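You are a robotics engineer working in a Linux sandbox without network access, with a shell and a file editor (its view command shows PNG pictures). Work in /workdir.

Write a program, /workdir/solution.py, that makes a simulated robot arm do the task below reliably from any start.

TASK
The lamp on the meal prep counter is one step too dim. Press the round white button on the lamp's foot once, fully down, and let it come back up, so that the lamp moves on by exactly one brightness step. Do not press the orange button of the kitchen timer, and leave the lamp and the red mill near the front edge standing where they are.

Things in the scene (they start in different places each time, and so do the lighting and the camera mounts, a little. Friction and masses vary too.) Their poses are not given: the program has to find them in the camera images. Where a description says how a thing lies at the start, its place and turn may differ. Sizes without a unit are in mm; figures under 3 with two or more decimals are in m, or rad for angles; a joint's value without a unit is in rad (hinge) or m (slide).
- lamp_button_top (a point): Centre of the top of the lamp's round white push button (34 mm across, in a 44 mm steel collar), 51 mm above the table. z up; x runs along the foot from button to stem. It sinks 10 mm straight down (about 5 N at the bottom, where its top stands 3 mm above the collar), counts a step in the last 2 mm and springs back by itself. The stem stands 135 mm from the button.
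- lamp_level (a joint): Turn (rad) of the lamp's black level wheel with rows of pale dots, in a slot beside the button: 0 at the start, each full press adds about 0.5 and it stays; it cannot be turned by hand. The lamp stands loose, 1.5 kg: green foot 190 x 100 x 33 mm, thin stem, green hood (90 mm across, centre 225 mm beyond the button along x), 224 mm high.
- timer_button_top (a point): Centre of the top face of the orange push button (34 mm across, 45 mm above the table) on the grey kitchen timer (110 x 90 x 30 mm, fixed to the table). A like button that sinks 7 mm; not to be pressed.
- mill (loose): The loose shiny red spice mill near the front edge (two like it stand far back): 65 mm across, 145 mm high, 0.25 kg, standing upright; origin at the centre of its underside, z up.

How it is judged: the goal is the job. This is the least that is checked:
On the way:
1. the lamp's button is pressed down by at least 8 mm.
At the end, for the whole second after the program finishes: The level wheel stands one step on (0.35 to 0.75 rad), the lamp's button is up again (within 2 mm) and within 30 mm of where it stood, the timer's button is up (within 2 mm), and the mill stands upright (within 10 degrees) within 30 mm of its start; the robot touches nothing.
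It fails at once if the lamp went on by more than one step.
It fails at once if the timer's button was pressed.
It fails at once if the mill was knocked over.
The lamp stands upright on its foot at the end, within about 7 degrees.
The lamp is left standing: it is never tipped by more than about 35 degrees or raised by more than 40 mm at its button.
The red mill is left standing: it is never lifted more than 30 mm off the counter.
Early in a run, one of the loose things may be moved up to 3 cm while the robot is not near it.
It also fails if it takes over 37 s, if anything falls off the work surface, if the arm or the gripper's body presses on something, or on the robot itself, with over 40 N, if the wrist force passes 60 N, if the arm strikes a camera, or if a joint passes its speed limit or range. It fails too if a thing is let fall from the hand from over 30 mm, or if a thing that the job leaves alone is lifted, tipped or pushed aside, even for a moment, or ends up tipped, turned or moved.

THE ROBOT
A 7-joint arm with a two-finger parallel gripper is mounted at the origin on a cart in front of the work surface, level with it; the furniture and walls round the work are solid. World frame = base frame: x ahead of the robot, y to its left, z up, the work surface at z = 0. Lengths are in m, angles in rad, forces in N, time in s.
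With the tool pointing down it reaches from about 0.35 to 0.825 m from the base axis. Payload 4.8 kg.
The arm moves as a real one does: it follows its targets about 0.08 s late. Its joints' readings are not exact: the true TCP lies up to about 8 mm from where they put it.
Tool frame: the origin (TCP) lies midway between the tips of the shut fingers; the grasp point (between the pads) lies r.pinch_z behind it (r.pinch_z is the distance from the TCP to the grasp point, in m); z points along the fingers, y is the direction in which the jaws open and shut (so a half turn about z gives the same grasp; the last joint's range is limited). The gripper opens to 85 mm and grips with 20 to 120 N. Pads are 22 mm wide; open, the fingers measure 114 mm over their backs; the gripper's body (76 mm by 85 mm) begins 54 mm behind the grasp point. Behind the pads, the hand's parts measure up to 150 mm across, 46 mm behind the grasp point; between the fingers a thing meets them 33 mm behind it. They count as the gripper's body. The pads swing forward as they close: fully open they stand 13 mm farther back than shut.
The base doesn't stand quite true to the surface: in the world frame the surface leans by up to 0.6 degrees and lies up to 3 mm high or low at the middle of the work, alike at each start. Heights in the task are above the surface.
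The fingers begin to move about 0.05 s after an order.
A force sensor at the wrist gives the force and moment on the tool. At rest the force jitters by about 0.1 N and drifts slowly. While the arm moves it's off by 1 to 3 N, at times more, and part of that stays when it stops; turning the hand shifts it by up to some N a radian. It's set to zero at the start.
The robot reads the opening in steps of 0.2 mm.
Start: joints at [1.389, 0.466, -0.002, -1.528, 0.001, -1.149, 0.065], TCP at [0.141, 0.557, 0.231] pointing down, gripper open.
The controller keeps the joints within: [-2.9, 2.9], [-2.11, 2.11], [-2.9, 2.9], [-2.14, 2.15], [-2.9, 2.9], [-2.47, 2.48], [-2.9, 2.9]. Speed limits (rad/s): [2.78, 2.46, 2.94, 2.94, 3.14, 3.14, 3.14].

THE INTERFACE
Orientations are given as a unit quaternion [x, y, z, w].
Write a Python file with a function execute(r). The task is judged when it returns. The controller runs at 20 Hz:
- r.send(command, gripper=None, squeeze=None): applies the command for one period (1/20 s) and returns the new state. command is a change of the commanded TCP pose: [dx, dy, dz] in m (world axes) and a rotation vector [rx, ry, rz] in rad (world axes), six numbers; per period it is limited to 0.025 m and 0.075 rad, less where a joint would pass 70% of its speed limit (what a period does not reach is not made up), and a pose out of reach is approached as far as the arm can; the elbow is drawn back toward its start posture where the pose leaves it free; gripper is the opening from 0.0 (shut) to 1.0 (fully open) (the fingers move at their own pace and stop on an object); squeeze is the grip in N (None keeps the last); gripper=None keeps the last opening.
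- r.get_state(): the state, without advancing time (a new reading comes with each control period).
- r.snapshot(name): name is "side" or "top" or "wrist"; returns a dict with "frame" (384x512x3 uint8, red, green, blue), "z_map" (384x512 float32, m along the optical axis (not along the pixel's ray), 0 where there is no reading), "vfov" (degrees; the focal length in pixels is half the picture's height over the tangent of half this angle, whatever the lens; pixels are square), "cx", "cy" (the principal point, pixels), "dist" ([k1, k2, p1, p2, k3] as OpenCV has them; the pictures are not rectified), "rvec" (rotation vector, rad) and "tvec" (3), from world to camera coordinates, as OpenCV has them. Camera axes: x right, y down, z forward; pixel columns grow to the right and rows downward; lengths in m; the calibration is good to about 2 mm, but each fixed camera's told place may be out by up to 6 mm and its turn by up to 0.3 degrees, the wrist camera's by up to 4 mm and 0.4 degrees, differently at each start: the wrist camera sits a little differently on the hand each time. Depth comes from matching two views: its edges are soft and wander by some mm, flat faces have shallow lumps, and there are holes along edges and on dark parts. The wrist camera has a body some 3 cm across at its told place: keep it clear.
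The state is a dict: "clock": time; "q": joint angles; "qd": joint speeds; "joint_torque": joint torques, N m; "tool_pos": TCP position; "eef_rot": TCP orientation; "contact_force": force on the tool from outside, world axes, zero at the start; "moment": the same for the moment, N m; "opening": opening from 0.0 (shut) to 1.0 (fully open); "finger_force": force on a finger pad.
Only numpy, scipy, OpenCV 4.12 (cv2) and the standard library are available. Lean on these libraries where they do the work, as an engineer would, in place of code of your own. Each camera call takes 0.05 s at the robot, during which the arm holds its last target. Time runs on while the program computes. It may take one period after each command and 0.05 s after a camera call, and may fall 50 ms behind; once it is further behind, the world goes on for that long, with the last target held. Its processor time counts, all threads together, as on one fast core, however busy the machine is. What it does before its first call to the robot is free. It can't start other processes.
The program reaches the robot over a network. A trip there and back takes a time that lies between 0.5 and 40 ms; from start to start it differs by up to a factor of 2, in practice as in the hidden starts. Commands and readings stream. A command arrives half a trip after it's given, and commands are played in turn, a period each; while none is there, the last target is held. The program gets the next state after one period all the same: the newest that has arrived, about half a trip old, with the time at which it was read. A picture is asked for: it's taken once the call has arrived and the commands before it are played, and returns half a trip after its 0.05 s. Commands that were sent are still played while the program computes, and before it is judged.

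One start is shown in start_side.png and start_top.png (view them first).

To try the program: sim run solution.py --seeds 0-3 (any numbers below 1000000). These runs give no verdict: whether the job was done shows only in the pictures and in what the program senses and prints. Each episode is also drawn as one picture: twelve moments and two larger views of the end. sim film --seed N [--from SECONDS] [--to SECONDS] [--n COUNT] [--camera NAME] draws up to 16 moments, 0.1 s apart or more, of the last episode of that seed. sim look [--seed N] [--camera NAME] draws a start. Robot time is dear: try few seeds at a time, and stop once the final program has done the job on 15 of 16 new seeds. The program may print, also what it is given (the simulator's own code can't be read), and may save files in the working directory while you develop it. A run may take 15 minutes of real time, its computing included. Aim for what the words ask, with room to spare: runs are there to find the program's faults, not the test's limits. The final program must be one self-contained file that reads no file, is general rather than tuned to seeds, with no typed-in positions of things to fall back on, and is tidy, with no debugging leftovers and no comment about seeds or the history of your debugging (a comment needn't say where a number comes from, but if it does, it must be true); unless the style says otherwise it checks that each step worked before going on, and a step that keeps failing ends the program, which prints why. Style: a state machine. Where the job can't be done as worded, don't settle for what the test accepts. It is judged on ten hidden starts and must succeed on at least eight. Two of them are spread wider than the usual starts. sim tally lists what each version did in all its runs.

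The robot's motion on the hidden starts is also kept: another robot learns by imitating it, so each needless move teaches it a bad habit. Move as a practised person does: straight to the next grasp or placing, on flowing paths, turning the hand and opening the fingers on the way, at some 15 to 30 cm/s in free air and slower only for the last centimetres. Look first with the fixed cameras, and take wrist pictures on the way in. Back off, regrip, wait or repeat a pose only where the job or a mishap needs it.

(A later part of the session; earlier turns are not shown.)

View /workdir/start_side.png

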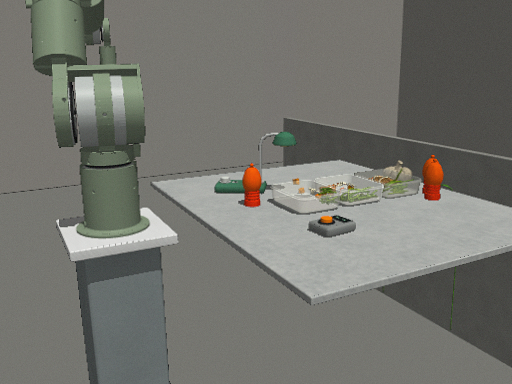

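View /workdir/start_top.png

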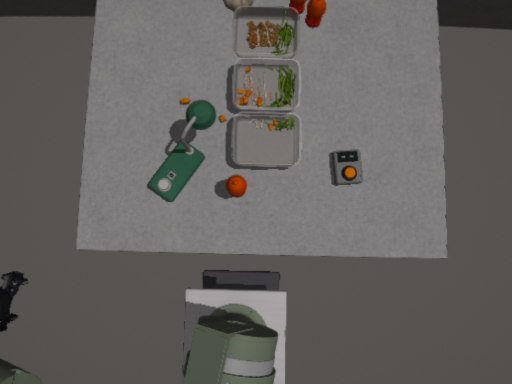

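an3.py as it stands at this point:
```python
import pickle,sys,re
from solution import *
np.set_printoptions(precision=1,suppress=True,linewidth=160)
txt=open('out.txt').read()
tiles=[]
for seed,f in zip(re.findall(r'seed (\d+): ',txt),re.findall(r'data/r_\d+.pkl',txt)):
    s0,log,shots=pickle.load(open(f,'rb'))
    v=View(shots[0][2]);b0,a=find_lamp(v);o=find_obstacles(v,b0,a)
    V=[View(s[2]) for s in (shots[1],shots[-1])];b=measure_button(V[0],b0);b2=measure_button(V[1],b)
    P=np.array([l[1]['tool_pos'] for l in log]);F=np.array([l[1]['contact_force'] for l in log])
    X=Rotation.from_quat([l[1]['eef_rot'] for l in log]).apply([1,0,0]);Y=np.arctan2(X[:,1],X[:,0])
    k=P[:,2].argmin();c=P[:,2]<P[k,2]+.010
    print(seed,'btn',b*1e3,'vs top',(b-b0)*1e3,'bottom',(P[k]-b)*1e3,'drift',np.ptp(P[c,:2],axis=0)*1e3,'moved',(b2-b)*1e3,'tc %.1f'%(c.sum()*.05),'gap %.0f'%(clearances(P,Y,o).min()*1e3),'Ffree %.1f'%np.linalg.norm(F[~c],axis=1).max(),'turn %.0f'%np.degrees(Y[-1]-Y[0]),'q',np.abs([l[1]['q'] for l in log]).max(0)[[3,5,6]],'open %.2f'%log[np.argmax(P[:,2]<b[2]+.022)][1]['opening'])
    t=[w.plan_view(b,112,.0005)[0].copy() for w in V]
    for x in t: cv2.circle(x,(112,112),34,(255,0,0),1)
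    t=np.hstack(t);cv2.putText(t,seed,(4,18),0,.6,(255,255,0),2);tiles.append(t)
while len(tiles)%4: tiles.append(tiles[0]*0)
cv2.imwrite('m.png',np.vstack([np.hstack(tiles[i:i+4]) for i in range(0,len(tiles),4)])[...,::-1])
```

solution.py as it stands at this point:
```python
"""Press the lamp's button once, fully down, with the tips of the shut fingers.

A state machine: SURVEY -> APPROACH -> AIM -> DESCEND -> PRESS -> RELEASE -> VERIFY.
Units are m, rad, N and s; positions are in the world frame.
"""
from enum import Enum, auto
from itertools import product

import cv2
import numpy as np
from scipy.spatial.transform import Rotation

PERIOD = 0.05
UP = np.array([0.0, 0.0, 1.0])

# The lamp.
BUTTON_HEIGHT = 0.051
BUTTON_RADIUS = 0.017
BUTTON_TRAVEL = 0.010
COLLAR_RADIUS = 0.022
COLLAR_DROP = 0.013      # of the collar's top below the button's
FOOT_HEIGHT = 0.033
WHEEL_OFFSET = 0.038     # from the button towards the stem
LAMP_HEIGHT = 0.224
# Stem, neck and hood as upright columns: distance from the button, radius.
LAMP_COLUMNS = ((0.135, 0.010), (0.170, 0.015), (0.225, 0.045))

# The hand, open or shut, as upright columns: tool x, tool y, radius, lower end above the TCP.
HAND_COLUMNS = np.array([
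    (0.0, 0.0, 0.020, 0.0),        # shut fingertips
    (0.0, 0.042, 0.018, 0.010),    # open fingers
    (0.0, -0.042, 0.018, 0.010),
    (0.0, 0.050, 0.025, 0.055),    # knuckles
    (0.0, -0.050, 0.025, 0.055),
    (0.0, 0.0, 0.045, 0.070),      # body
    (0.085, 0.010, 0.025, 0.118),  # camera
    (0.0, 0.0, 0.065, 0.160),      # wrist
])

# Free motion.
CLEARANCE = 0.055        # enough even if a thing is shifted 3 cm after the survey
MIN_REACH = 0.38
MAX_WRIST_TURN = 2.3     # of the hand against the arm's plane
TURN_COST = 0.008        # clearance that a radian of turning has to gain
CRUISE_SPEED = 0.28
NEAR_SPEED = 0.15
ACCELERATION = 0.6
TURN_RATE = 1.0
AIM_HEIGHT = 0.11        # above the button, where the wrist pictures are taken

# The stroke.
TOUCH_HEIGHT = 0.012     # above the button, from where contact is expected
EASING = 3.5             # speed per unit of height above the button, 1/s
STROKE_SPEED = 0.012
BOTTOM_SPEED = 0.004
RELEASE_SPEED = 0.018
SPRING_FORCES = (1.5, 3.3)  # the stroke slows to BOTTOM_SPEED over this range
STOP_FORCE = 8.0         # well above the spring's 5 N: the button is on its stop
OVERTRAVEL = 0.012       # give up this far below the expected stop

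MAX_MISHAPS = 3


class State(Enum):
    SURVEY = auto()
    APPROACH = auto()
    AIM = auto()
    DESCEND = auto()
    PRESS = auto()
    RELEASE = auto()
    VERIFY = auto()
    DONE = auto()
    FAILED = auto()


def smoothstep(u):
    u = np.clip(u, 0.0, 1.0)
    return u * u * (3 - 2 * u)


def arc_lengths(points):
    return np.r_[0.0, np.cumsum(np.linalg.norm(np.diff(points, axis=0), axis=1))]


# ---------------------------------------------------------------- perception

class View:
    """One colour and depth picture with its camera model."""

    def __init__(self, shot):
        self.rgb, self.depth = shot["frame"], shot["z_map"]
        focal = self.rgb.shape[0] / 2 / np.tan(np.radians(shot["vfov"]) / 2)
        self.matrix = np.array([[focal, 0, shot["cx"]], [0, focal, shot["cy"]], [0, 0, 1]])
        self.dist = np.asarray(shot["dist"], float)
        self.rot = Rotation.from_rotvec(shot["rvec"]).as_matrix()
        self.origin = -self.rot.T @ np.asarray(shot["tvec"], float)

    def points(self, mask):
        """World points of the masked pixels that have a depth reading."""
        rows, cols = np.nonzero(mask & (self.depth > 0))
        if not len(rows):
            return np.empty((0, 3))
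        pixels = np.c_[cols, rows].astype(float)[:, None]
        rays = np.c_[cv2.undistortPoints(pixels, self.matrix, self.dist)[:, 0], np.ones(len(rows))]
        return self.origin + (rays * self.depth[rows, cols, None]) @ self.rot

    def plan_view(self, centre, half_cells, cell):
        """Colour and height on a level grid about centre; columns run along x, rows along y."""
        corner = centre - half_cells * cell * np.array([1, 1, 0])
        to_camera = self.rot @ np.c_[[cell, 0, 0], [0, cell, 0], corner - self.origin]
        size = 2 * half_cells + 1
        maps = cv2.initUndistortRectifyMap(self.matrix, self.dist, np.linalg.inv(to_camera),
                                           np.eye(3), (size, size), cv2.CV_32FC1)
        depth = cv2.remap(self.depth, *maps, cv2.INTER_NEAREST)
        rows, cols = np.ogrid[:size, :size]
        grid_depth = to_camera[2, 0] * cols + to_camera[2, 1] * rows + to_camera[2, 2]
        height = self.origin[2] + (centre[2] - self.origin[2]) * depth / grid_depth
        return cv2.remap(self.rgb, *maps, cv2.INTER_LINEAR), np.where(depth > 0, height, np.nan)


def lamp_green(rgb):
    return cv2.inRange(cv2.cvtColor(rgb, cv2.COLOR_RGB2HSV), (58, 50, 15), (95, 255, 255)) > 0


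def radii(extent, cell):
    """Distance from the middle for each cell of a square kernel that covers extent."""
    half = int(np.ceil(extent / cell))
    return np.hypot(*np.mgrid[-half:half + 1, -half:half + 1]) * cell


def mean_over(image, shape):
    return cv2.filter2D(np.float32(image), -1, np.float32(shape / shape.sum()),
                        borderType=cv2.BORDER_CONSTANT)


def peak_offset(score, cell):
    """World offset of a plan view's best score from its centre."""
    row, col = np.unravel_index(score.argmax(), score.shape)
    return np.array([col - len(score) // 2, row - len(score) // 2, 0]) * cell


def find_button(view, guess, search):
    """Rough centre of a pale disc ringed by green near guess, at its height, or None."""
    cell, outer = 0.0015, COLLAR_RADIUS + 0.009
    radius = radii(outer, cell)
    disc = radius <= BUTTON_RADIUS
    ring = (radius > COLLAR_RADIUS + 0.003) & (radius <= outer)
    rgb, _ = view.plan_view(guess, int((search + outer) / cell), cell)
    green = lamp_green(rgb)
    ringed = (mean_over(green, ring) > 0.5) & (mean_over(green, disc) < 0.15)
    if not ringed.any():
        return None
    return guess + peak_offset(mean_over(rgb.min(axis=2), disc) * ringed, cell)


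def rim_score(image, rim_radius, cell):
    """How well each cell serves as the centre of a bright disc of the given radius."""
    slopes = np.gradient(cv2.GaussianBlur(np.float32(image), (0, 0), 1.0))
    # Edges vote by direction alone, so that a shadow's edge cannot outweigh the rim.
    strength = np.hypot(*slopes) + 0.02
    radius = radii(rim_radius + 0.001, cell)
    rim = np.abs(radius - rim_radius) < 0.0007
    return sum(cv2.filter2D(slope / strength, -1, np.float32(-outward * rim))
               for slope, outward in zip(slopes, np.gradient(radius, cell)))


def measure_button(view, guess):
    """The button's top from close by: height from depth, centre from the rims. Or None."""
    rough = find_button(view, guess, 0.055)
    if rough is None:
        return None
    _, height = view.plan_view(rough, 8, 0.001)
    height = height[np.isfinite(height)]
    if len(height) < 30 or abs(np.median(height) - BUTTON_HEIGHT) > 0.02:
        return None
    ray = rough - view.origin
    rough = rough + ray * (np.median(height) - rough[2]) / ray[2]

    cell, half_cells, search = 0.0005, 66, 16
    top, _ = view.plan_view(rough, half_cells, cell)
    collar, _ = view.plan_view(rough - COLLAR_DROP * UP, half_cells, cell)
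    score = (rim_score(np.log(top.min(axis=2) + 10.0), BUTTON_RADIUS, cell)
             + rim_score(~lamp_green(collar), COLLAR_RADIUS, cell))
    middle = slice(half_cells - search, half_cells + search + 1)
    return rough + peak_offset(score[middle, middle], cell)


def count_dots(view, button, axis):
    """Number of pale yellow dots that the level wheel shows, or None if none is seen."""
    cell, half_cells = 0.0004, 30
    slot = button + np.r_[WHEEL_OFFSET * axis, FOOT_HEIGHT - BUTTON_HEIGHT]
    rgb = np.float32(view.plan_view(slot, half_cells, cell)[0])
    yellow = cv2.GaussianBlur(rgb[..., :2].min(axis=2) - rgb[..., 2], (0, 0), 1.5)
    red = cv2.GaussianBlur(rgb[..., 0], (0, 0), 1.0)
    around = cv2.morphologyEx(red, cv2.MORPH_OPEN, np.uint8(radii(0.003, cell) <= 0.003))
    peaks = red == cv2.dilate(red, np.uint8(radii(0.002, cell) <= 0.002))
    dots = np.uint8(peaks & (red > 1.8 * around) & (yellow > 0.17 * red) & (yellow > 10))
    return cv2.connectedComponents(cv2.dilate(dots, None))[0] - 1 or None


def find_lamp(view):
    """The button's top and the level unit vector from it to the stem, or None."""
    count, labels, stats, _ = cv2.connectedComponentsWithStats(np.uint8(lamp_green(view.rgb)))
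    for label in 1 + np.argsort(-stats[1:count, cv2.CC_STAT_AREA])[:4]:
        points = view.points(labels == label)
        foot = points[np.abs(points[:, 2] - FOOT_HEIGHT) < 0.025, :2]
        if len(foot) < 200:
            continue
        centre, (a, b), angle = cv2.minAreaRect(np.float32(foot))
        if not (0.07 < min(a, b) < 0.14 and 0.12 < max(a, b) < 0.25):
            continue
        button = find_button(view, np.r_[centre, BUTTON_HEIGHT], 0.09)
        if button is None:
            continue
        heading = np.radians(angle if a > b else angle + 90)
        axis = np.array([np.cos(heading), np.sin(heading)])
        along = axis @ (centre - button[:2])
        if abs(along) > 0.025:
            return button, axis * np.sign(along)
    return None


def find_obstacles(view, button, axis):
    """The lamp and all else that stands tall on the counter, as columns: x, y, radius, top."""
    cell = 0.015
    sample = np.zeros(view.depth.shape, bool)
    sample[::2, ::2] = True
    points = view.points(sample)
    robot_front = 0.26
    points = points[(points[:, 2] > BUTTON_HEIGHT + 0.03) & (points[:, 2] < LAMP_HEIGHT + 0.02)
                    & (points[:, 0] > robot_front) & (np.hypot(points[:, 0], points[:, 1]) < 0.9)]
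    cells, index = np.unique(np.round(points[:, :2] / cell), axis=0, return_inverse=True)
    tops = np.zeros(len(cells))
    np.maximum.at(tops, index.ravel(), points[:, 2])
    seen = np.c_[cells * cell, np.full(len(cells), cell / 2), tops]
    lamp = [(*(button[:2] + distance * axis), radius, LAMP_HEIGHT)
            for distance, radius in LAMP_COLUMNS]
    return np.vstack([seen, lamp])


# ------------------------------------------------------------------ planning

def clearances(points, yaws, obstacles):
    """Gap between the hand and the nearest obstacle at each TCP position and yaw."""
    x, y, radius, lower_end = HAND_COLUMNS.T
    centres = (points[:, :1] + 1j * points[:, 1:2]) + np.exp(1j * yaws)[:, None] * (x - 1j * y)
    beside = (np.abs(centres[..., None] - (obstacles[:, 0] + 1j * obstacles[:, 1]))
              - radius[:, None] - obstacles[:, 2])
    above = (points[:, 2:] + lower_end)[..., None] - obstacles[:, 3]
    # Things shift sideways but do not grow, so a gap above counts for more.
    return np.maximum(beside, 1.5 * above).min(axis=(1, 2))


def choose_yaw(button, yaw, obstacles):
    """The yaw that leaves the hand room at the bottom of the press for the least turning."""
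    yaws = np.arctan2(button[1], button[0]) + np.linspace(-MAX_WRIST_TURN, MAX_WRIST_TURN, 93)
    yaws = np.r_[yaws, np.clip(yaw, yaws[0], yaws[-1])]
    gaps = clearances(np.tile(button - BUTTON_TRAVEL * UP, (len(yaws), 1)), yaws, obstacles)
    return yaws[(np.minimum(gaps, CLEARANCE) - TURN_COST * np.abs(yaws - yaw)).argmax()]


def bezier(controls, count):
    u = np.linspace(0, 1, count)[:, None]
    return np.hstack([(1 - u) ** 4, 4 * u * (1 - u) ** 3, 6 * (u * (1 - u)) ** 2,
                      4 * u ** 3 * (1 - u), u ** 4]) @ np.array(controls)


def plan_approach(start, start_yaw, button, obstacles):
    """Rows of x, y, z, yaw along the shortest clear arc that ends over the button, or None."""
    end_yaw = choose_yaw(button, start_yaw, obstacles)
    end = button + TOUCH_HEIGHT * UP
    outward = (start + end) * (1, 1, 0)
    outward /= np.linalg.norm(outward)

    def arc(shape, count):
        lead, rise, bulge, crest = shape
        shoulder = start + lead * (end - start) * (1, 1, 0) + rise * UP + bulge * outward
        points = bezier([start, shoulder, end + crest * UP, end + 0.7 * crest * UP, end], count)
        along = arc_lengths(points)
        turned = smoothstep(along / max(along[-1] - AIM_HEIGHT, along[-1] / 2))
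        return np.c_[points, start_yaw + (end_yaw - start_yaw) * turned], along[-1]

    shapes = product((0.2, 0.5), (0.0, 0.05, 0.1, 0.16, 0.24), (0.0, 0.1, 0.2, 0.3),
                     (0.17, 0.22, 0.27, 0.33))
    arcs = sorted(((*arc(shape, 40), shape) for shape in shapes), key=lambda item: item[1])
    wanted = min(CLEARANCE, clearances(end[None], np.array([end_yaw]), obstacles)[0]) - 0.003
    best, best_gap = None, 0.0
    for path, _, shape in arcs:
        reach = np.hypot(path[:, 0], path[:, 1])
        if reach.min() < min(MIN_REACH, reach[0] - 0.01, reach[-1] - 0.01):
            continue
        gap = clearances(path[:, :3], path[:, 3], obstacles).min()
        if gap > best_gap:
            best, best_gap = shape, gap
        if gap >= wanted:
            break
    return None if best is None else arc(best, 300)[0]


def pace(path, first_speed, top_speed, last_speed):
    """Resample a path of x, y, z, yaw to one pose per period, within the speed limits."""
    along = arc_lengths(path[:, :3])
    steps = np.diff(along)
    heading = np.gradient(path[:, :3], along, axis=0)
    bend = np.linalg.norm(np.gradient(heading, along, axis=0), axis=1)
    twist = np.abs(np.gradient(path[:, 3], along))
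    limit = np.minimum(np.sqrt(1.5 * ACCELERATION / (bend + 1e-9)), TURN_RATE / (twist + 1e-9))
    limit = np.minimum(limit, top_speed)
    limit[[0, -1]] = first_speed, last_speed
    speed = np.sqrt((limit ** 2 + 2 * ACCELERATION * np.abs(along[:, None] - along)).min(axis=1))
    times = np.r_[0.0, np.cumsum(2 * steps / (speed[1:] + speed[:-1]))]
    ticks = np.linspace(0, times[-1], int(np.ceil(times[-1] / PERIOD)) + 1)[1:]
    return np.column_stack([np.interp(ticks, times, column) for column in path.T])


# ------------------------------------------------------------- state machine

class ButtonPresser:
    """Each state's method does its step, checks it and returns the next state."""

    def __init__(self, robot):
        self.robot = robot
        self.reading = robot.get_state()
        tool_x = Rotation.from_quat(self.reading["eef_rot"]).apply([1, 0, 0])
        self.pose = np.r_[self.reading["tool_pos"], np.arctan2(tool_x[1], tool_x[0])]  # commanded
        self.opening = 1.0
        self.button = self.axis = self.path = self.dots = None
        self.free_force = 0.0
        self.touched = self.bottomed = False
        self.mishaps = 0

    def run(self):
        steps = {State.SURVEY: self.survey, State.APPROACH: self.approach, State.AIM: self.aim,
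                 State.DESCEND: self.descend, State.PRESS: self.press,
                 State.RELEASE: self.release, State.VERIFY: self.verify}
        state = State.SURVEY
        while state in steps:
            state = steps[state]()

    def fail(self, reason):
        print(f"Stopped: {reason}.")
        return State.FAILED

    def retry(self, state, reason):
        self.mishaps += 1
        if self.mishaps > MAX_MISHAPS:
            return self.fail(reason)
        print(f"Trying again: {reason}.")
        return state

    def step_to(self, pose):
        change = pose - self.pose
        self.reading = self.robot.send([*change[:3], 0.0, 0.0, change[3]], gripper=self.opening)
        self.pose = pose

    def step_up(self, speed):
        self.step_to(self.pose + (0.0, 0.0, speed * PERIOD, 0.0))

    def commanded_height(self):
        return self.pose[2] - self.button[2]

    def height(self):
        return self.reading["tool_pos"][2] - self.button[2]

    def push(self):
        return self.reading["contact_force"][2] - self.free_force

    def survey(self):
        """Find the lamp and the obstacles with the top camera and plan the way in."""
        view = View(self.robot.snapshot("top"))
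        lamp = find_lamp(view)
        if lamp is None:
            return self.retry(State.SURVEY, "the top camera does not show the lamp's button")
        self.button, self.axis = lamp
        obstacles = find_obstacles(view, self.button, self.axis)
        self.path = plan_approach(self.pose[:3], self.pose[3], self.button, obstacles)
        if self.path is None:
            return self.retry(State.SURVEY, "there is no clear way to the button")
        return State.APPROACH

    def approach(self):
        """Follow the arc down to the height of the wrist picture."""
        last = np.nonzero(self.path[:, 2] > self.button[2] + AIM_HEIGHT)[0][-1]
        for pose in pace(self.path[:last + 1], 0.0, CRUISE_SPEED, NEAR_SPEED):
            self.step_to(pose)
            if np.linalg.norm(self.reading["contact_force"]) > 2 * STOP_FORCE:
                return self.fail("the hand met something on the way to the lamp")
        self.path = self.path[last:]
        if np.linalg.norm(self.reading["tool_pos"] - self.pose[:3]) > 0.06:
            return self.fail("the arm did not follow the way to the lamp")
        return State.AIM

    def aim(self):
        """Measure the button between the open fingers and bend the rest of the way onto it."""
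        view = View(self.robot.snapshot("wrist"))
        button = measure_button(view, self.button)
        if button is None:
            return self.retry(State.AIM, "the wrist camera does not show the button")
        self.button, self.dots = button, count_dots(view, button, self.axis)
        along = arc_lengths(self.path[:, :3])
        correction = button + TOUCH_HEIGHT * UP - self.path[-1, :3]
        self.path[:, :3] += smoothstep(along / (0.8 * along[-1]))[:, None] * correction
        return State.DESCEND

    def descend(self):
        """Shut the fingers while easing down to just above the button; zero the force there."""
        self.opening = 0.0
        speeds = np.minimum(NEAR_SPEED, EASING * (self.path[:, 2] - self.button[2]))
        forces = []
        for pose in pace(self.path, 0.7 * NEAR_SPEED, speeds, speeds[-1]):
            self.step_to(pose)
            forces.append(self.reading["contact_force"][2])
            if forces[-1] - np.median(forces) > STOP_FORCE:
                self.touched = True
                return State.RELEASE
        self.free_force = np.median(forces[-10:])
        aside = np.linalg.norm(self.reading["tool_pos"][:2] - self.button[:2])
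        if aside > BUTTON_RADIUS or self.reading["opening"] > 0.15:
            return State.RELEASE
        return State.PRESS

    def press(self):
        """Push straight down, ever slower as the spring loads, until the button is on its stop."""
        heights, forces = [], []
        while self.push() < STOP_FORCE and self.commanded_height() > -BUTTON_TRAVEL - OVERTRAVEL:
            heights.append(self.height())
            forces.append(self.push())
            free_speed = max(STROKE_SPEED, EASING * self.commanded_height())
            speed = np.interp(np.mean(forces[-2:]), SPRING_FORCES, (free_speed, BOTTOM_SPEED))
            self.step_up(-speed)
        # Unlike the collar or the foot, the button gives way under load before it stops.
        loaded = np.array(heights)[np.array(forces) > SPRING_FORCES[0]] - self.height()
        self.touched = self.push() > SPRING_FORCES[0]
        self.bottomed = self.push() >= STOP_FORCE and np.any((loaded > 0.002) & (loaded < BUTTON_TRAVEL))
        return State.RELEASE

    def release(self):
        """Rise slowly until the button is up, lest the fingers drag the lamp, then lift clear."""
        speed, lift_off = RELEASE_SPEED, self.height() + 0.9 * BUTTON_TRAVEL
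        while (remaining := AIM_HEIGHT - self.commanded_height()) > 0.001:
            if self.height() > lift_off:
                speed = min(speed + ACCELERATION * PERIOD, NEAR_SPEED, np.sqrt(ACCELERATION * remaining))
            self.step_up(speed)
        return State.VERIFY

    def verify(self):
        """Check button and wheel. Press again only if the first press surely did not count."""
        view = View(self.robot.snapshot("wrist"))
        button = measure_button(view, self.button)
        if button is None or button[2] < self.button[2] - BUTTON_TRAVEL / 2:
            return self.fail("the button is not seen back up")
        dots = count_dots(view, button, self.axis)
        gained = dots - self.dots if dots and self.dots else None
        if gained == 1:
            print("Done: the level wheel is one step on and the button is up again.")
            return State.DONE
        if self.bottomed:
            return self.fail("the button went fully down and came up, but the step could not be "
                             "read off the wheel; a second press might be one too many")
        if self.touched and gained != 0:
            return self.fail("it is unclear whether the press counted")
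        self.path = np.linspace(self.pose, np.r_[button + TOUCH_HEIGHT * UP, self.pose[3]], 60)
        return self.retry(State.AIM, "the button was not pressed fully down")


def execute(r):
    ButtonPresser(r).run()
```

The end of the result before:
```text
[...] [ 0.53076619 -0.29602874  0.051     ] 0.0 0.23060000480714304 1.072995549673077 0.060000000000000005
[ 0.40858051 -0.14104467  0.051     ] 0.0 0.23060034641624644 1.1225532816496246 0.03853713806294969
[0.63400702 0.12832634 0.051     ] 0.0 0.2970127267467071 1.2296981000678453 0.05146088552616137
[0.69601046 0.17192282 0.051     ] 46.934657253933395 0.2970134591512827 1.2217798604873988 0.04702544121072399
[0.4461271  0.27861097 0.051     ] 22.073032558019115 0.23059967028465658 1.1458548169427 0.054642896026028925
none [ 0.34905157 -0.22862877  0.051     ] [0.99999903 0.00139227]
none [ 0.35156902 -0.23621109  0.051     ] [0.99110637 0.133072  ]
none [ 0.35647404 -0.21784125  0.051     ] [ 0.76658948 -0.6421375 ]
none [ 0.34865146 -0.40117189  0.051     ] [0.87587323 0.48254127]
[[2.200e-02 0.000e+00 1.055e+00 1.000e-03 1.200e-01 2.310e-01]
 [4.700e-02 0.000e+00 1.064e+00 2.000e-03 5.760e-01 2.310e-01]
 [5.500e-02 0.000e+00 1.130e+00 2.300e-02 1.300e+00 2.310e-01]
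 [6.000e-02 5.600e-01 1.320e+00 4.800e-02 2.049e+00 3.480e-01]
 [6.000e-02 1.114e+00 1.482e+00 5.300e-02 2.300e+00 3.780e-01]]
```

```bash
cd /workdir; sed -i 's/(0.0, 0.1, 0.2, 0.3),$/(0.0, 0.1, 0.2, 0.3, 0.4, 0.55),/; s/^MIN_REACH = 0.38/MIN_REACH = 0.37/; s/reach\[0\] - 0.01, reach\[-1\] - 0.01)/reach[-1] - 0.025)/' solution.py
python3 - <<'E'
from solution import *
n=0
for x in(.33,.36,.4):
  for y in(-.12,-.2,-.3,-.45,.2,.45):
    for t in np.arange(0,6.28,.8):
      a=np.array([np.cos(t),np.sin(t)]);b=np.array([x,y,.051]);o=np.array([(*(b[:2]+k*a),r,.235) for k,r in LAMP_COLUMNS])
      if plan_approach(np.array([.141,.557,.231]),1.323,b,o) is None: print('none',x,y,t)
E
cat > inj.py <<'E'

_fl=find_lamp
def find_lamp(v):
    b,a=_fl(v); return b+np.array([0.008,0.029,0]),a
_mb=measure_button; _n=[0]
def measure_button(v,g):
    b=_mb(v,g); _n[0]+=1
    return b+np.array([0,0,0.024]) if _n[0]==1 and MISS else b
E
(cat solution.py inj.py; echo MISS=False; cat tail.py) > t.py; sim run t.py --seeds 0-1 | tee out.txt; python3 an3.py
cat > inj2.py <<'E'

_aim=ButtonPresser.aim
def aim(s):
    st=_aim(s)
    if not s.mishaps:
        d=np.r_[0.032*s.axis[::-1]*(1,-1),0]; s.button=s.button+d
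        s.path[:,:3]+=smoothstep(np.linspace(0,1.3,len(s.path)))[:,None]*d
    return st
ButtonPresser.aim=aim
E
cat solution.py inj2.py > t2.py; sim run t2.py --seeds 6
```

```text
none 0.33 0.45 2.4000000000000004
seed 0: ran (9.46 s)
  peaks (forces smoothed over 0.04 s; joint_speed as a share of its limit): {'wrist_N': 28.56, 'joint_speed': 0.16}
  printed:
    Done: the level wheel is one step on and the button is up again.
    data/r_58213038.pkl
seed 1: ran (9.83 s)
  peaks (forces smoothed over 0.04 s; joint_speed as a share of its limit): {'wrist_N': 26.66, 'joint_speed': 0.25}
  printed:
    Done: the level wheel is one step on and the button is up again.
    data/r_56766262.pkl
seed 0 drawn, picture: /workdir/pics/film_14_0.png
seed 1 drawn, picture: /workdir/pics/film_14_1.png
2 run
0 btn [689.3 163.   56.8] vs top [-6.7 -8.9  5.8] bottom [  0.5   0.4 -11.6] drift [1.5 0.3] moved [ 0.  -0.5  0.1] tc 2.5 gap 31 Ffree 3.5 turn -46 q [1.5 1.3 0.2] open 0.00
1 btn [ 527.8 -305.3   52.1] vs top [-2.9 -9.3  1.1] bottom [  0.3   0.3 -10.6] drift [0.9 0.3] moved [-0.5 -0.5  0.1] tc 2.0 gap 48 Ffree 3.6 turn -0 q [1.9 1.1 1.9] open 0.00
seed 6: ran (13.52 s)
  peaks (forces smoothed over 0.04 s; joint_speed as a share of its limit): {'wrist_N': 19.6, 'joint_speed': 0.27}
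  printed:
    Trying again: the button was not pressed fully down.
    Done: the level wheel is one step on and the button is up again.
seed 6 drawn, picture: /workdir/pics/film_15_6.png
1 run
```

```bash
cd /workdir; sed -n '1,70p;185,275p' solution.py; awk 'length>100' solution.py; cat solution.py tail.py > t.py; sim run t.py --seeds 14-20 | tee out.txt | grep -v -e drawn -e printed -e pkl; python3 an3.py
```

View /workdir/m.png

```text
"""Press the lamp's button once, fully down, with the tips of the shut fingers.

A state machine: SURVEY -> APPROACH -> AIM -> DESCEND -> PRESS -> RELEASE -> VERIFY.
Units are m, rad, N and s; positions are in the world frame.
"""
from enum import Enum, auto
from itertools import product

import cv2
import numpy as np
from scipy.spatial.transform import Rotation

PERIOD = 0.05
UP = np.array([0.0, 0.0, 1.0])

# The lamp.
BUTTON_HEIGHT = 0.051
BUTTON_RADIUS = 0.017
BUTTON_TRAVEL = 0.010
COLLAR_RADIUS = 0.022
COLLAR_DROP = 0.013      # of the collar's top below the button's
FOOT_HEIGHT = 0.033
WHEEL_OFFSET = 0.038     # from the button towards the stem
LAMP_HEIGHT = 0.224
# Stem, neck and hood as upright columns: distance from the button, radius.
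LAMP_COLUMNS = ((0.135, 0.010), (0.170, 0.015), (0.225, 0.045))

# The hand, open or shut, as upright columns: tool x, tool y, radius, lower end above the TCP.
HAND_COLUMNS = np.array([
    (0.0, 0.0, 0.020, 0.0),        # shut fingertips
    (0.0, 0.042, 0.018, 0.010),    # open fingers
    (0.0, -0.042, 0.018, 0.010),
    (0.0, 0.050, 0.025, 0.055),    # knuckles
    (0.0, -0.050, 0.025, 0.055),
    (0.0, 0.0, 0.045, 0.070),      # body
    (0.085, 0.010, 0.025, 0.118),  # camera
    (0.0, 0.0, 0.065, 0.160),      # wrist
])

# Free motion.
CLEARANCE = 0.055        # enough even if a thing is shifted 3 cm after the survey
MIN_REACH = 0.37
MAX_WRIST_TURN = 2.3     # of the hand against the arm's plane
TURN_COST = 0.008        # clearance that a radian of turning has to gain
CRUISE_SPEED = 0.28
NEAR_SPEED = 0.15
ACCELERATION = 0.6
TURN_RATE = 1.0
AIM_HEIGHT = 0.11        # above the button, where the wrist pictures are taken

# The stroke.
TOUCH_HEIGHT = 0.012     # above the button, from where contact is expected
EASING = 3.5             # speed per unit of height above the button, 1/s
STROKE_SPEED = 0.012
BOTTOM_SPEED = 0.004
RELEASE_SPEED = 0.018
SPRING_FORCES = (1.5, 3.3)  # the stroke slows to BOTTOM_SPEED over this range
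STOP_FORCE = 8.0         # well above the spring's 5 N: the button is on its stop
OVERTRAVEL = 0.012       # give up this far below the expected stop

MAX_MISHAPS = 3


class State(Enum):
    SURVEY = auto()
    APPROACH = auto()
    AIM = auto()
    DESCEND = auto()
    PRESS = auto()
    RELEASE = auto()
    return rough + peak_offset(score[middle, middle], cell)


def count_dots(view, button, axis):
    """Number of pale yellow dots that the level wheel shows, or None if none is seen."""
    cell, half_cells = 0.0004, 30
    slot = button + np.r_[WHEEL_OFFSET * axis, FOOT_HEIGHT - BUTTON_HEIGHT]
    rgb = np.float32(view.plan_view(slot, half_cells, cell)[0])
    yellow = cv2.GaussianBlur(rgb[..., :2].min(axis=2) - rgb[..., 2], (0, 0), 1.5)
    red = cv2.GaussianBlur(rgb[..., 0], (0, 0), 1.0)
    around = cv2.morphologyEx(red, cv2.MORPH_OPEN, np.uint8(radii(0.003, cell) <= 0.003))
    peaks = red == cv2.dilate(red, np.uint8(radii(0.002, cell) <= 0.002))
    dots = np.uint8(peaks & (red > 1.8 * around) & (yellow > 0.17 * red) & (yellow > 10))
    return cv2.connectedComponents(cv2.dilate(dots, None))[0] - 1 or None


def find_lamp(view):
    """The button's top and the level unit vector from it to the stem, or None."""
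    count, labels, stats, _ = cv2.connectedComponentsWithStats(np.uint8(lamp_green(view.rgb)))
    for label in 1 + np.argsort(-stats[1:count, cv2.CC_STAT_AREA])[:4]:
        points = view.points(labels == label)
        foot = points[np.abs(points[:, 2] - FOOT_HEIGHT) < 0.025, :2]
        if len(foot) < 200:
            continue
        centre, (a, b), angle = cv2.minAreaRect(np.float32(foot))
        if not (0.07 < min(a, b) < 0.14 and 0.12 < max(a, b) < 0.25):
            continue
        button = find_button(view, np.r_[centre, BUTTON_HEIGHT], 0.09)
        if button is None:
            continue
        heading = np.radians(angle if a > b else angle + 90)
        axis = np.array([np.cos(heading), np.sin(heading)])
        along = axis @ (centre - button[:2])
        if abs(along) > 0.025:
            return button, axis * np.sign(along)
    return None


def find_obstacles(view, button, axis):
    """The lamp and all else that stands tall on the counter, as columns: x, y, radius, top."""
    cell = 0.015
    sample = np.zeros(view.depth.shape, bool)
    sample[::2, ::2] = True
    points = view.points(sample)
    robot_front = 0.26
    points = points[(points[:, 2] > BUTTON_HEIGHT + 0.03) & (points[:, 2] < LAMP_HEIGHT + 0.02)
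                    & (points[:, 0] > robot_front) & (np.hypot(points[:, 0], points[:, 1]) < 0.9)]
    cells, index = np.unique(np.round(points[:, :2] / cell), axis=0, return_inverse=True)
    tops = np.zeros(len(cells))
    np.maximum.at(tops, index.ravel(), points[:, 2])
    seen = np.c_[cells * cell, np.full(len(cells), cell / 2), tops]
    lamp = [(*(button[:2] + distance * axis), radius, LAMP_HEIGHT)
            for distance, radius in LAMP_COLUMNS]
    return np.vstack([seen, lamp])


# ------------------------------------------------------------------ planning

def clearances(points, yaws, obstacles):
    """Gap between the hand and the nearest obstacle at each TCP position and yaw."""
    x, y, radius, lower_end = HAND_COLUMNS.T
    centres = (points[:, :1] + 1j * points[:, 1:2]) + np.exp(1j * yaws)[:, None] * (x - 1j * y)
    beside = (np.abs(centres[..., None] - (obstacles[:, 0] + 1j * obstacles[:, 1]))
              - radius[:, None] - obstacles[:, 2])
    above = (points[:, 2:] + lower_end)[..., None] - obstacles[:, 3]
    # Things shift sideways but do not grow, so a gap above counts for more.
    return np.maximum(beside, 1.5 * above).min(axis=(1, 2))


def choose_yaw(button, yaw, obstacles):
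    """The yaw that leaves the hand room at the bottom of the press for the least turning."""
    yaws = np.arctan2(button[1], button[0]) + np.linspace(-MAX_WRIST_TURN, MAX_WRIST_TURN, 93)
    yaws = np.r_[yaws, np.clip(yaw, yaws[0], yaws[-1])]
    gaps = clearances(np.tile(button - BUTTON_TRAVEL * UP, (len(yaws), 1)), yaws, obstacles)
    return yaws[(np.minimum(gaps, CLEARANCE) - TURN_COST * np.abs(yaws - yaw)).argmax()]


def bezier(controls, count):
    u = np.linspace(0, 1, count)[:, None]
    return np.hstack([(1 - u) ** 4, 4 * u * (1 - u) ** 3, 6 * (u * (1 - u)) ** 2,
                      4 * u ** 3 * (1 - u), u ** 4]) @ np.array(controls)


def plan_approach(start, start_yaw, button, obstacles):
    """Rows of x, y, z, yaw along the shortest clear arc that ends over the button, or None."""
    end_yaw = choose_yaw(button, start_yaw, obstacles)
    end = button + TOUCH_HEIGHT * UP
    outward = (start + end) * (1, 1, 0)
    outward /= np.linalg.norm(outward)

    def arc(shape, count):
        self.bottomed = self.push() >= STOP_FORCE and np.any((loaded > 0.002) & (loaded < BUTTON_TRAVEL))
                speed = min(speed + ACCELERATION * PERIOD, NEAR_SPEED, np.sqrt(ACCELERATION * remaining))
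seed 14: ran (10.87 s)
  peaks (forces smoothed over 0.04 s; joint_speed as a share of its limit): {'wrist_N': 11.0, 'joint_speed': 0.25}
    Done: the level wheel is one step on and the button is up again.
seed 15: ran (9.32 s)
  peaks (forces smoothed over 0.04 s; joint_speed as a share of its limit): {'wrist_N': 20.86, 'joint_speed': 0.19}
    Done: the level wheel is one step on and the button is up again.
seed 16: ran (10.2 s)
  peaks (forces smoothed over 0.04 s; joint_speed as a share of its limit): {'wrist_N': 21.85, 'joint_speed': 0.26}
    Done: the level wheel is one step on and the button is up again.
seed 17: ran (9.11 s)
  peaks (forces smoothed over 0.04 s; joint_speed as a share of its limit): {'wrist_N': 18.26, 'joint_speed': 0.19}
    Done: the level wheel is one step on and the button is up again.
seed 18: ran (10.21 s)
  peaks (forces smoothed over 0.04 s; joint_speed as a share of its limit): {'wrist_N': 18.89, 'joint_speed': 0.28}
    Done: the level wheel is one step on and the button is up again.
seed 19: ran (9.35 s)
  peaks (forces smoothed over 0.04 s; joint_speed as a share of its limit): {'wrist_N': 18.49, 'joint_speed': 0.28}
    Done: the level wheel is one step on and the button is up again.
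seed 20: ran (10.66 s)
  peaks (forces smoothed over 0.04 s; joint_speed as a share of its limit): {'wrist_N': 21.89, 'joint_speed': 0.25}
    Done: the level wheel is one step on and the button is up again.
7 run
14 btn [ 568.6 -370.    53.3] vs top [-1.7 -9.2  2.3] bottom [ -0.4   0.6 -11.7] drift [1.9 0.9] moved [-0.  -0.1 -0.2] tc 2.4 gap 54 Ffree 2.9 turn -0 q [1.8 1.4 1.9] open 0.00
15 btn [639.4 115.5  57.1] vs top [-2.5 -7.2  6.1] bottom [  0.5   0.4 -12.2] drift [1.2 0.2] moved [-2.5  0.   0.1] tc 2.5 gap 56 Ffree 3.6 turn -28 q [1.7 1.1 0.6] open 0.00
16 btn [ 531.6 -313.7   55. ] vs top [-1.8  2.   4. ] bottom [  0.1   0.4 -13.4] drift [0.6 0.2] moved [-0.5 -0.1 -0.3] tc 2.2 gap 61 Ffree 3.2 turn -0 q [1.9 1.1 1.9] open 0.00
17 btn [599.8 214.2  57.2] vs top [ 4.4 -6.   6.2] bottom [  0.4   0.5 -11.8] drift [1.8 0.7] moved [-0.  -0.1 -0.4] tc 2.6 gap 53 Ffree 3.1 turn -0 q [1.6 1.1 0.9] open 0.00
18 btn [ 501.2 -395.4   54.2] vs top [ -4.3 -12.1   3.2] bottom [  0.1   0.4 -13.3] drift [0.2 0.1] moved [ 0.4  0.8 -0.6] tc 1.9 gap 56 Ffree 3.2 turn -0 q [2.  1.1 2. ] open 0.00
19 btn [ 458.3 -285.1   49.7] vs top [ -8.1 -11.2  -1.3] bottom [-0.4  0.6 -8.3] drift [0.7 0.4] moved [0.  1.  0.1] tc 1.9 gap 59 Ffree 3.6 turn -6 q [2.  1.1 1.9] open 0.00
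20 btn [ 584.1 -389.4   54.1] vs top [-1.9  6.5  3.1] bottom [  0.2   0.4 -12.8] drift [0.6 0.5] moved [-0.1 -0.1 -0.4] tc 2.3 gap 58 Ffree 3.9 turn -0 q [1.9 1.2 1.9] open 0.00
```

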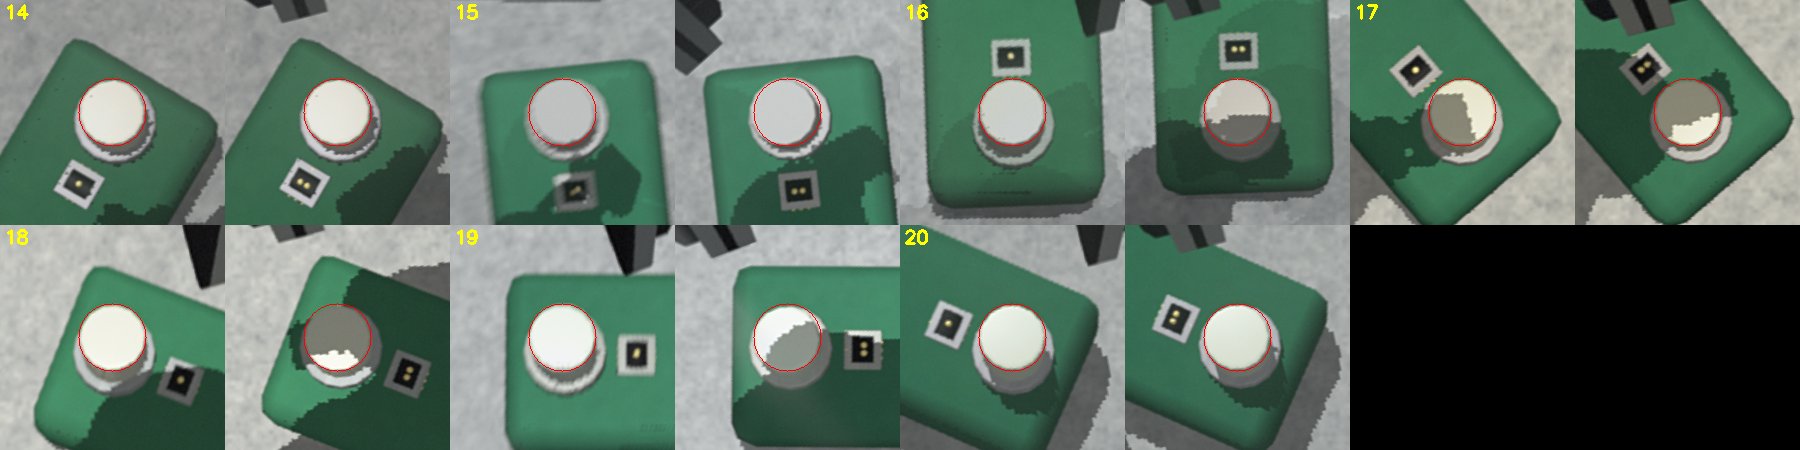

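```bash
cd /workdir; python3 - <<'E'
s=open('solution.py').read()
s=s.replace("""        self.touched = self.push() > SPRING_FORCES[0]
        self.bottomed = self.push() >= STOP_FORCE and np.any((loaded > 0.002) & (loaded < BUTTON_TRAVEL))
""","""        gave_way = np.any((loaded > 0.002) & (loaded < BUTTON_TRAVEL))
        self.touched = self.push() > SPRING_FORCES[0]
        self.bottomed = self.push() >= STOP_FORCE and gave_way
""")
s=s.replace("""                speed = min(speed + ACCELERATION * PERIOD, NEAR_SPEED, np.sqrt(ACCELERATION * remaining))
""","""                braking = np.sqrt(ACCELERATION * remaining)
                speed = min(speed + ACCELERATION * PERIOD, NEAR_SPEED, braking)
""")
open('solution.py','w').write(s)
import pickle,re,numpy as np
_,log,_=pickle.load(open(re.findall(r'data/r_\d+.pkl',open('out.txt').read())[1],'rb'))
P=np.array([l[1]['tool_pos'] for l in log]);T=np.array([l[1]['clock'] for l in log]);print(T[0],np.round(np.linalg.norm(np.diff(P,axis=0),axis=1)/np.diff(T)*100).astype(int))
E
sim run solution.py --seeds 1000-1015 --film | grep -v printed | tee fin.txt; sim tally | tail -12
python3 - <<'E'
import re,cv2,numpy as np
im=[cv2.resize(cv2.imread(f)[675:],(640,240),interpolation=cv2.INTER_AREA) for f in re.findall(r'/workdir/pics/\S+png',open('/workdir/fin.txt').read())]
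while len(im)%3: im.append(im[0]*0)
cv2.imwrite('/workdir/m.png',np.vstack([np.hstack(im[i:i+3]) for i in range(0,len(im),3)]))
E
```

View /workdir/m.png

```text
0.1167 [ 0  0  2  5 10 15 19 22 24 26 27 28 29 28 28 28 28 28 28 28 28 28 28 28
 28 28 28 28 27 28 28 28 28 28 28 28 28 28 29 29 29 28 28 27 27 27 27 27
 26 25 24 24 16  7  7  9 11 13 15 16 17 19 19 18 15 12  9  6  5  3  3  3
  3  3  3  3  2  2  2  1  1  1  1  1  1  1  1  1  1  1  1  1  1  1  1  1
  1  1  1  0  0  0  0  0  0  0  0  0  0  0  0  0  0  0  0  0  0  0  0  0
  0  0  0  0  0  0  0  0  1  1  1  2  3  3  4  4  3  3  4  6  9 12 16 19
 21 20 18 16 15 13 12 11 10  8  6]
seed 1000: ran (9.72 s)
  peaks (forces smoothed over 0.04 s; joint_speed as a share of its limit): {'wrist_N': 23.29, 'joint_speed': 0.25}
    Done: the level wheel is one step on and the button is up again.
seed 1001: ran (9.36 s)
  peaks (forces smoothed over 0.04 s; joint_speed as a share of its limit): {'wrist_N': 18.73, 'joint_speed': 0.19}
    Done: the level wheel is one step on and the button is up again.
seed 1002: ran (10.06 s)
  peaks (forces smoothed over 0.04 s; joint_speed as a share of its limit): {'wrist_N': 23.4, 'joint_speed': 0.28}
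    Done: the level wheel is one step on and the button is up again.
seed 1003: ran (9.43 s)
  peaks (forces smoothed over 0.04 s; joint_speed as a share of its limit): {'wrist_N': 20.45, 'joint_speed': 0.19}
    Done: the level wheel is one step on and the button is up again.
seed 1004: ran (9.75 s)
  peaks (forces smoothed over 0.04 s; joint_speed as a share of its limit): {'wrist_N': 17.72, 'joint_speed': 0.18}
    Done: the level wheel is one step on and the button is up again.
seed 1005: ran (9.02 s)
  peaks (forces smoothed over 0.04 s; joint_speed as a share of its limit): {'wrist_N': 18.51, 'joint_speed': 0.18}
    Done: the level wheel is one step on and the button is up again.
seed 1006: ran (10.05 s)
  peaks (forces smoothed over 0.04 s; joint_speed as a share of its limit): {'wrist_N': 16.04, 'joint_speed': 0.28}
    Done: the level wheel is one step on and the button is up again.
seed 1007: ran (9.74 s)
  peaks (forces smoothed over 0.04 s; joint_speed as a share of its limit): {'wrist_N': 19.67, 'joint_speed': 0.27}
    Done: the level wheel is one step on and the button is up again.
seed 1008: ran (9.85 s)
  peaks (forces smoothed over 0.04 s; joint_speed as a share of its limit): {'wrist_N': 21.26, 'joint_speed': 0.28}
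    Done: the level wheel is one step on and the button is up again.
seed 1009: ran (8.73 s)
  peaks (forces smoothed over 0.04 s; joint_speed as a share of its limit): {'wrist_N': 17.7, 'joint_speed': 0.22}
    Done: the level wheel is one step on and the button is up again.
seed 1010: ran (9.01 s)
  peaks (forces smoothed over 0.04 s; joint_speed as a share of its limit): {'wrist_N': 14.65, 'joint_speed': 0.27}
    Done: the level wheel is one step on and the button is up again.
seed 1011: ran (9.96 s)
  peaks (forces smoothed over 0.04 s; joint_speed as a share of its limit): {'wrist_N': 27.3, 'joint_speed': 0.26}
    Done: the level wheel is one step on and the button is up again.
seed 1012: ran (9.56 s)
  peaks (forces smoothed over 0.04 s; joint_speed as a share of its limit): {'wrist_N': 22.6, 'joint_speed': 0.19}
    Done: the level wheel is one step on and the button is up again.
seed 1013: ran (9.41 s)
  peaks (forces smoothed over 0.04 s; joint_speed as a share of its limit): {'wrist_N': 18.57, 'joint_speed': 0.21}
    Done: the level wheel is one step on and the button is up again.
seed 1014: ran (9.9 s)
  peaks (forces smoothed over 0.04 s; joint_speed as a share of its limit): {'wrist_N': 18.85, 'joint_speed': 0.27}
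    Done: the level wheel is one step on and the button is up again.
seed 1015: ran (10.8 s)
  peaks (forces smoothed over 0.04 s; joint_speed as a share of its limit): {'wrist_N': 11.05, 'joint_speed': 0.27}
    Done: the level wheel is one step on and the button is up again.
seed 1000 drawn, picture: /workdir/pics/film_38_1000.png
seed 1001 drawn, picture: /workdir/pics/film_38_1001.png
seed 1002 drawn, picture: /workdir/pics/film_38_1002.png
seed 1003 drawn, picture: /workdir/pics/film_38_1003.png
seed 1004 drawn, picture: /workdir/pics/film_38_1004.png
seed 1005 drawn, picture: /workdir/pics/film_38_1005.png
seed 1006 drawn, picture: /workdir/pics/film_38_1006.png
seed 1007 drawn, picture: /workdir/pics/film_38_1007.png
seed 1008 drawn, picture: /workdir/pics/film_38_1008.png
seed 1009 drawn, picture: /workdir/pics/film_38_1009.png
seed 1010 drawn, picture: /workdir/pics/film_38_1010.png
seed 1011 drawn, picture: /workdir/pics/film_38_1011.png
seed 1012 drawn, picture: /workdir/pics/film_38_1012.png
seed 1013 drawn, picture: /workdir/pics/film_38_1013.png
seed 1014 drawn, picture: /workdir/pics/film_38_1014.png
seed 1015 drawn, picture: /workdir/pics/film_38_1015.png
16 run
version 1, grab.py: 6 runs, on seeds 0-5; peak wrist force 0 N, highest fall 0 mm, largest shift of a thing to be left alone 0 mm
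version 2, t.py: 2 runs, on seeds 2-3; peak wrist force 40 N, highest fall 0 mm, largest shift of a thing to be left alone 8 mm
version 3, t.py: 4 runs, on seeds 2-5; peak wrist force 22 N, highest fall 0 mm, largest shift of a thing to be left alone 2 mm
version 4, t.py: 2 runs, on seeds 0-1; peak wrist force 29 N, highest fall 0 mm, largest shift of a thing to be left alone 1 mm
version 5, t2.py: 1 runs, on seeds 6; peak wrist force 20 N, highest fall 0 mm, largest shift of a thing to be left alone 2 mm
version 6, t.py: 7 runs, on seeds 14-20; peak wrist force 22 N, highest fall 0 mm, largest shift of a thing to be left alone 1 mm
version 7, solution.py as it stands: 16 runs, on seeds 1000-1015; peak wrist force 27 N, highest fall 0 mm, largest shift of a thing to be left alone 3 mm
```

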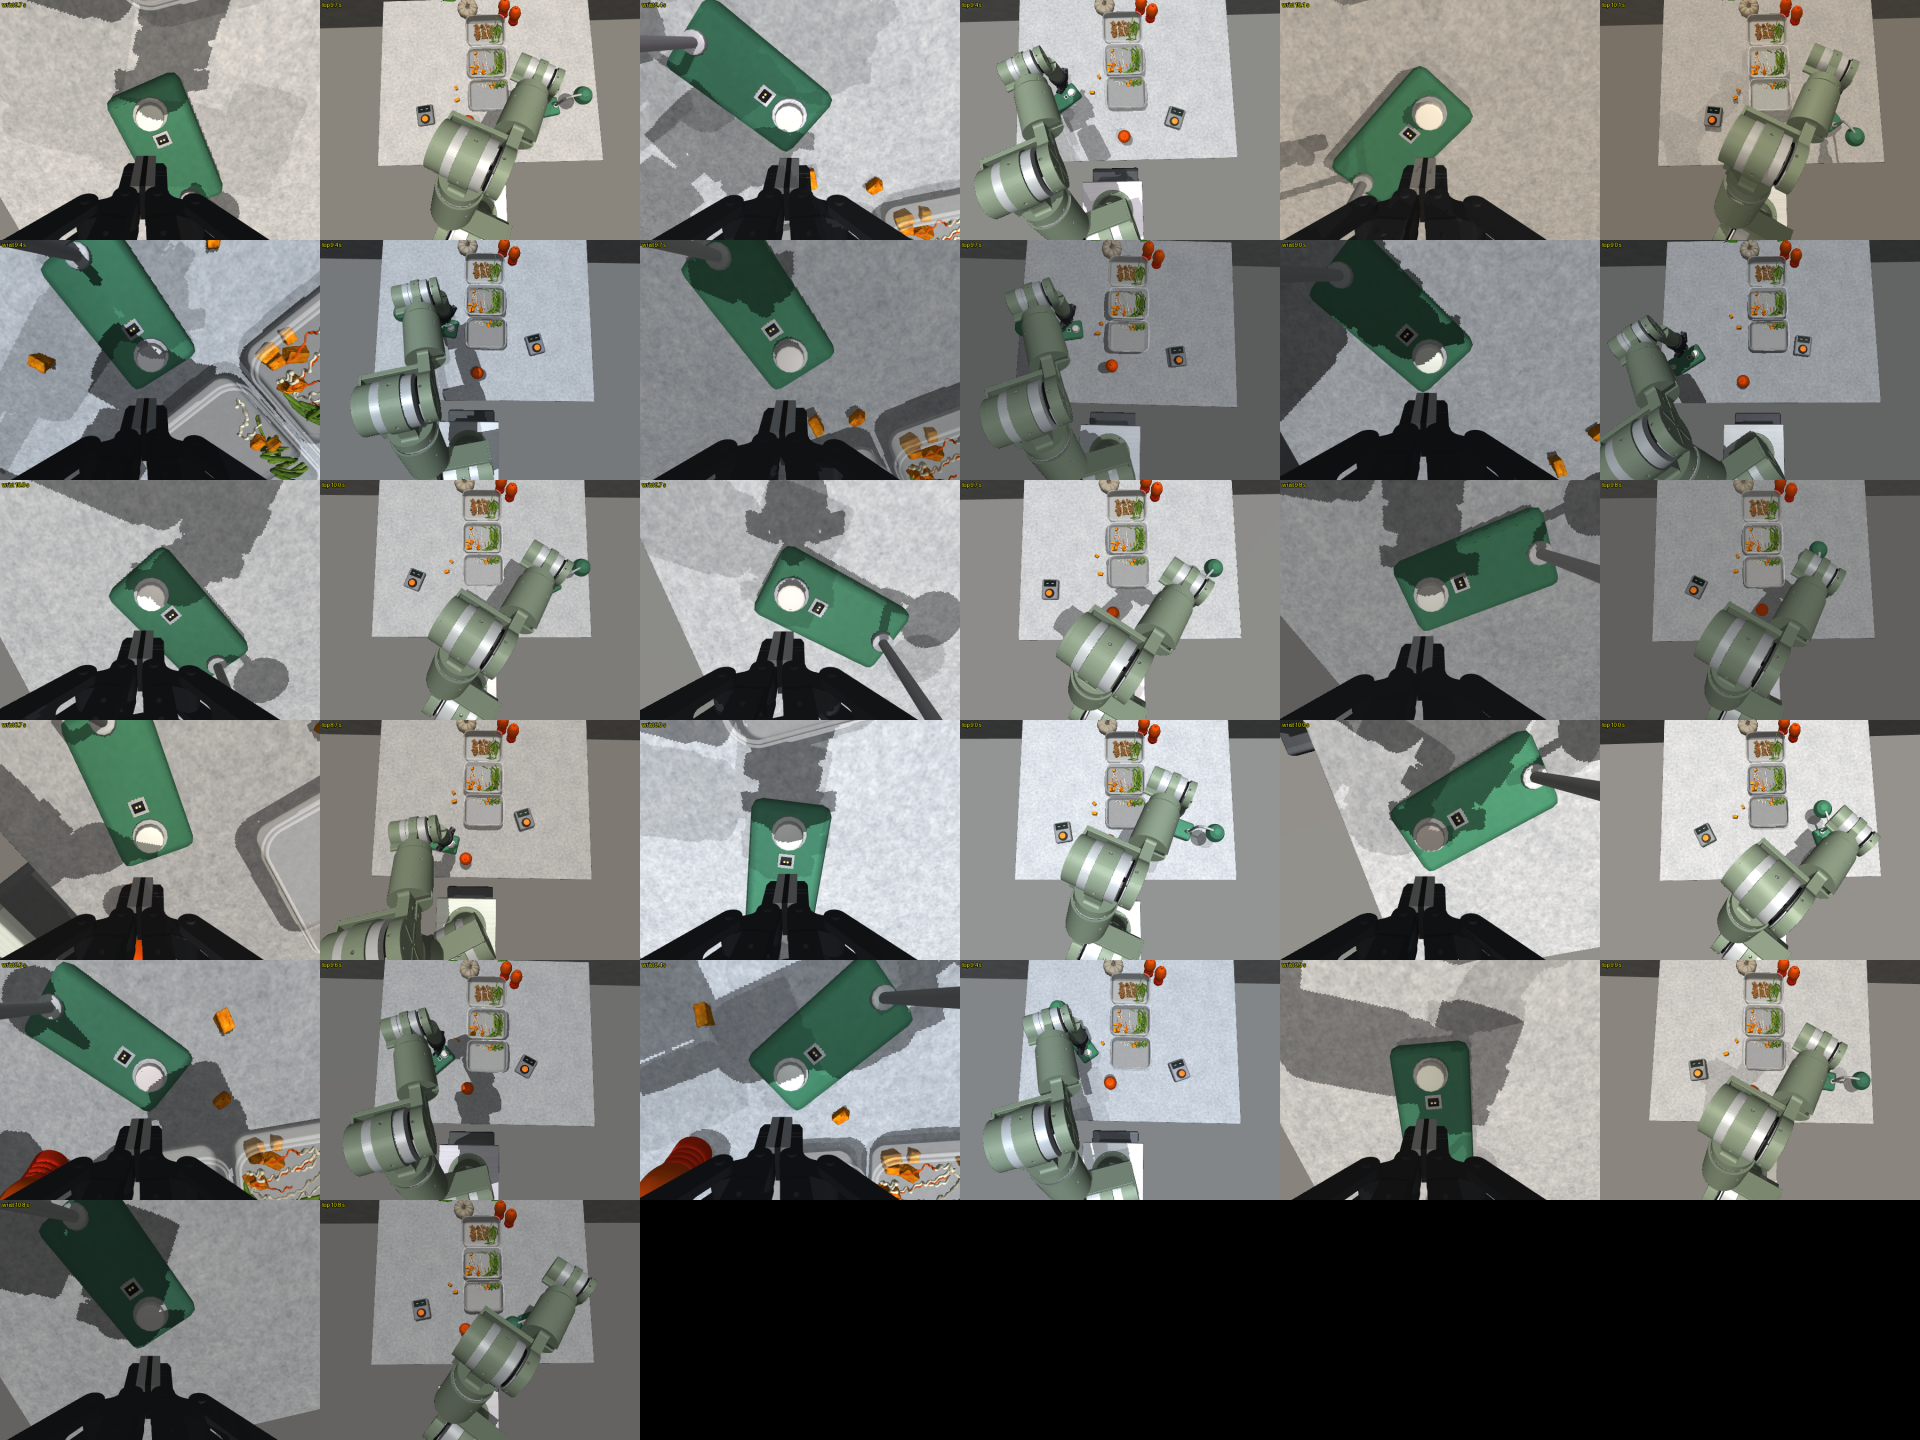

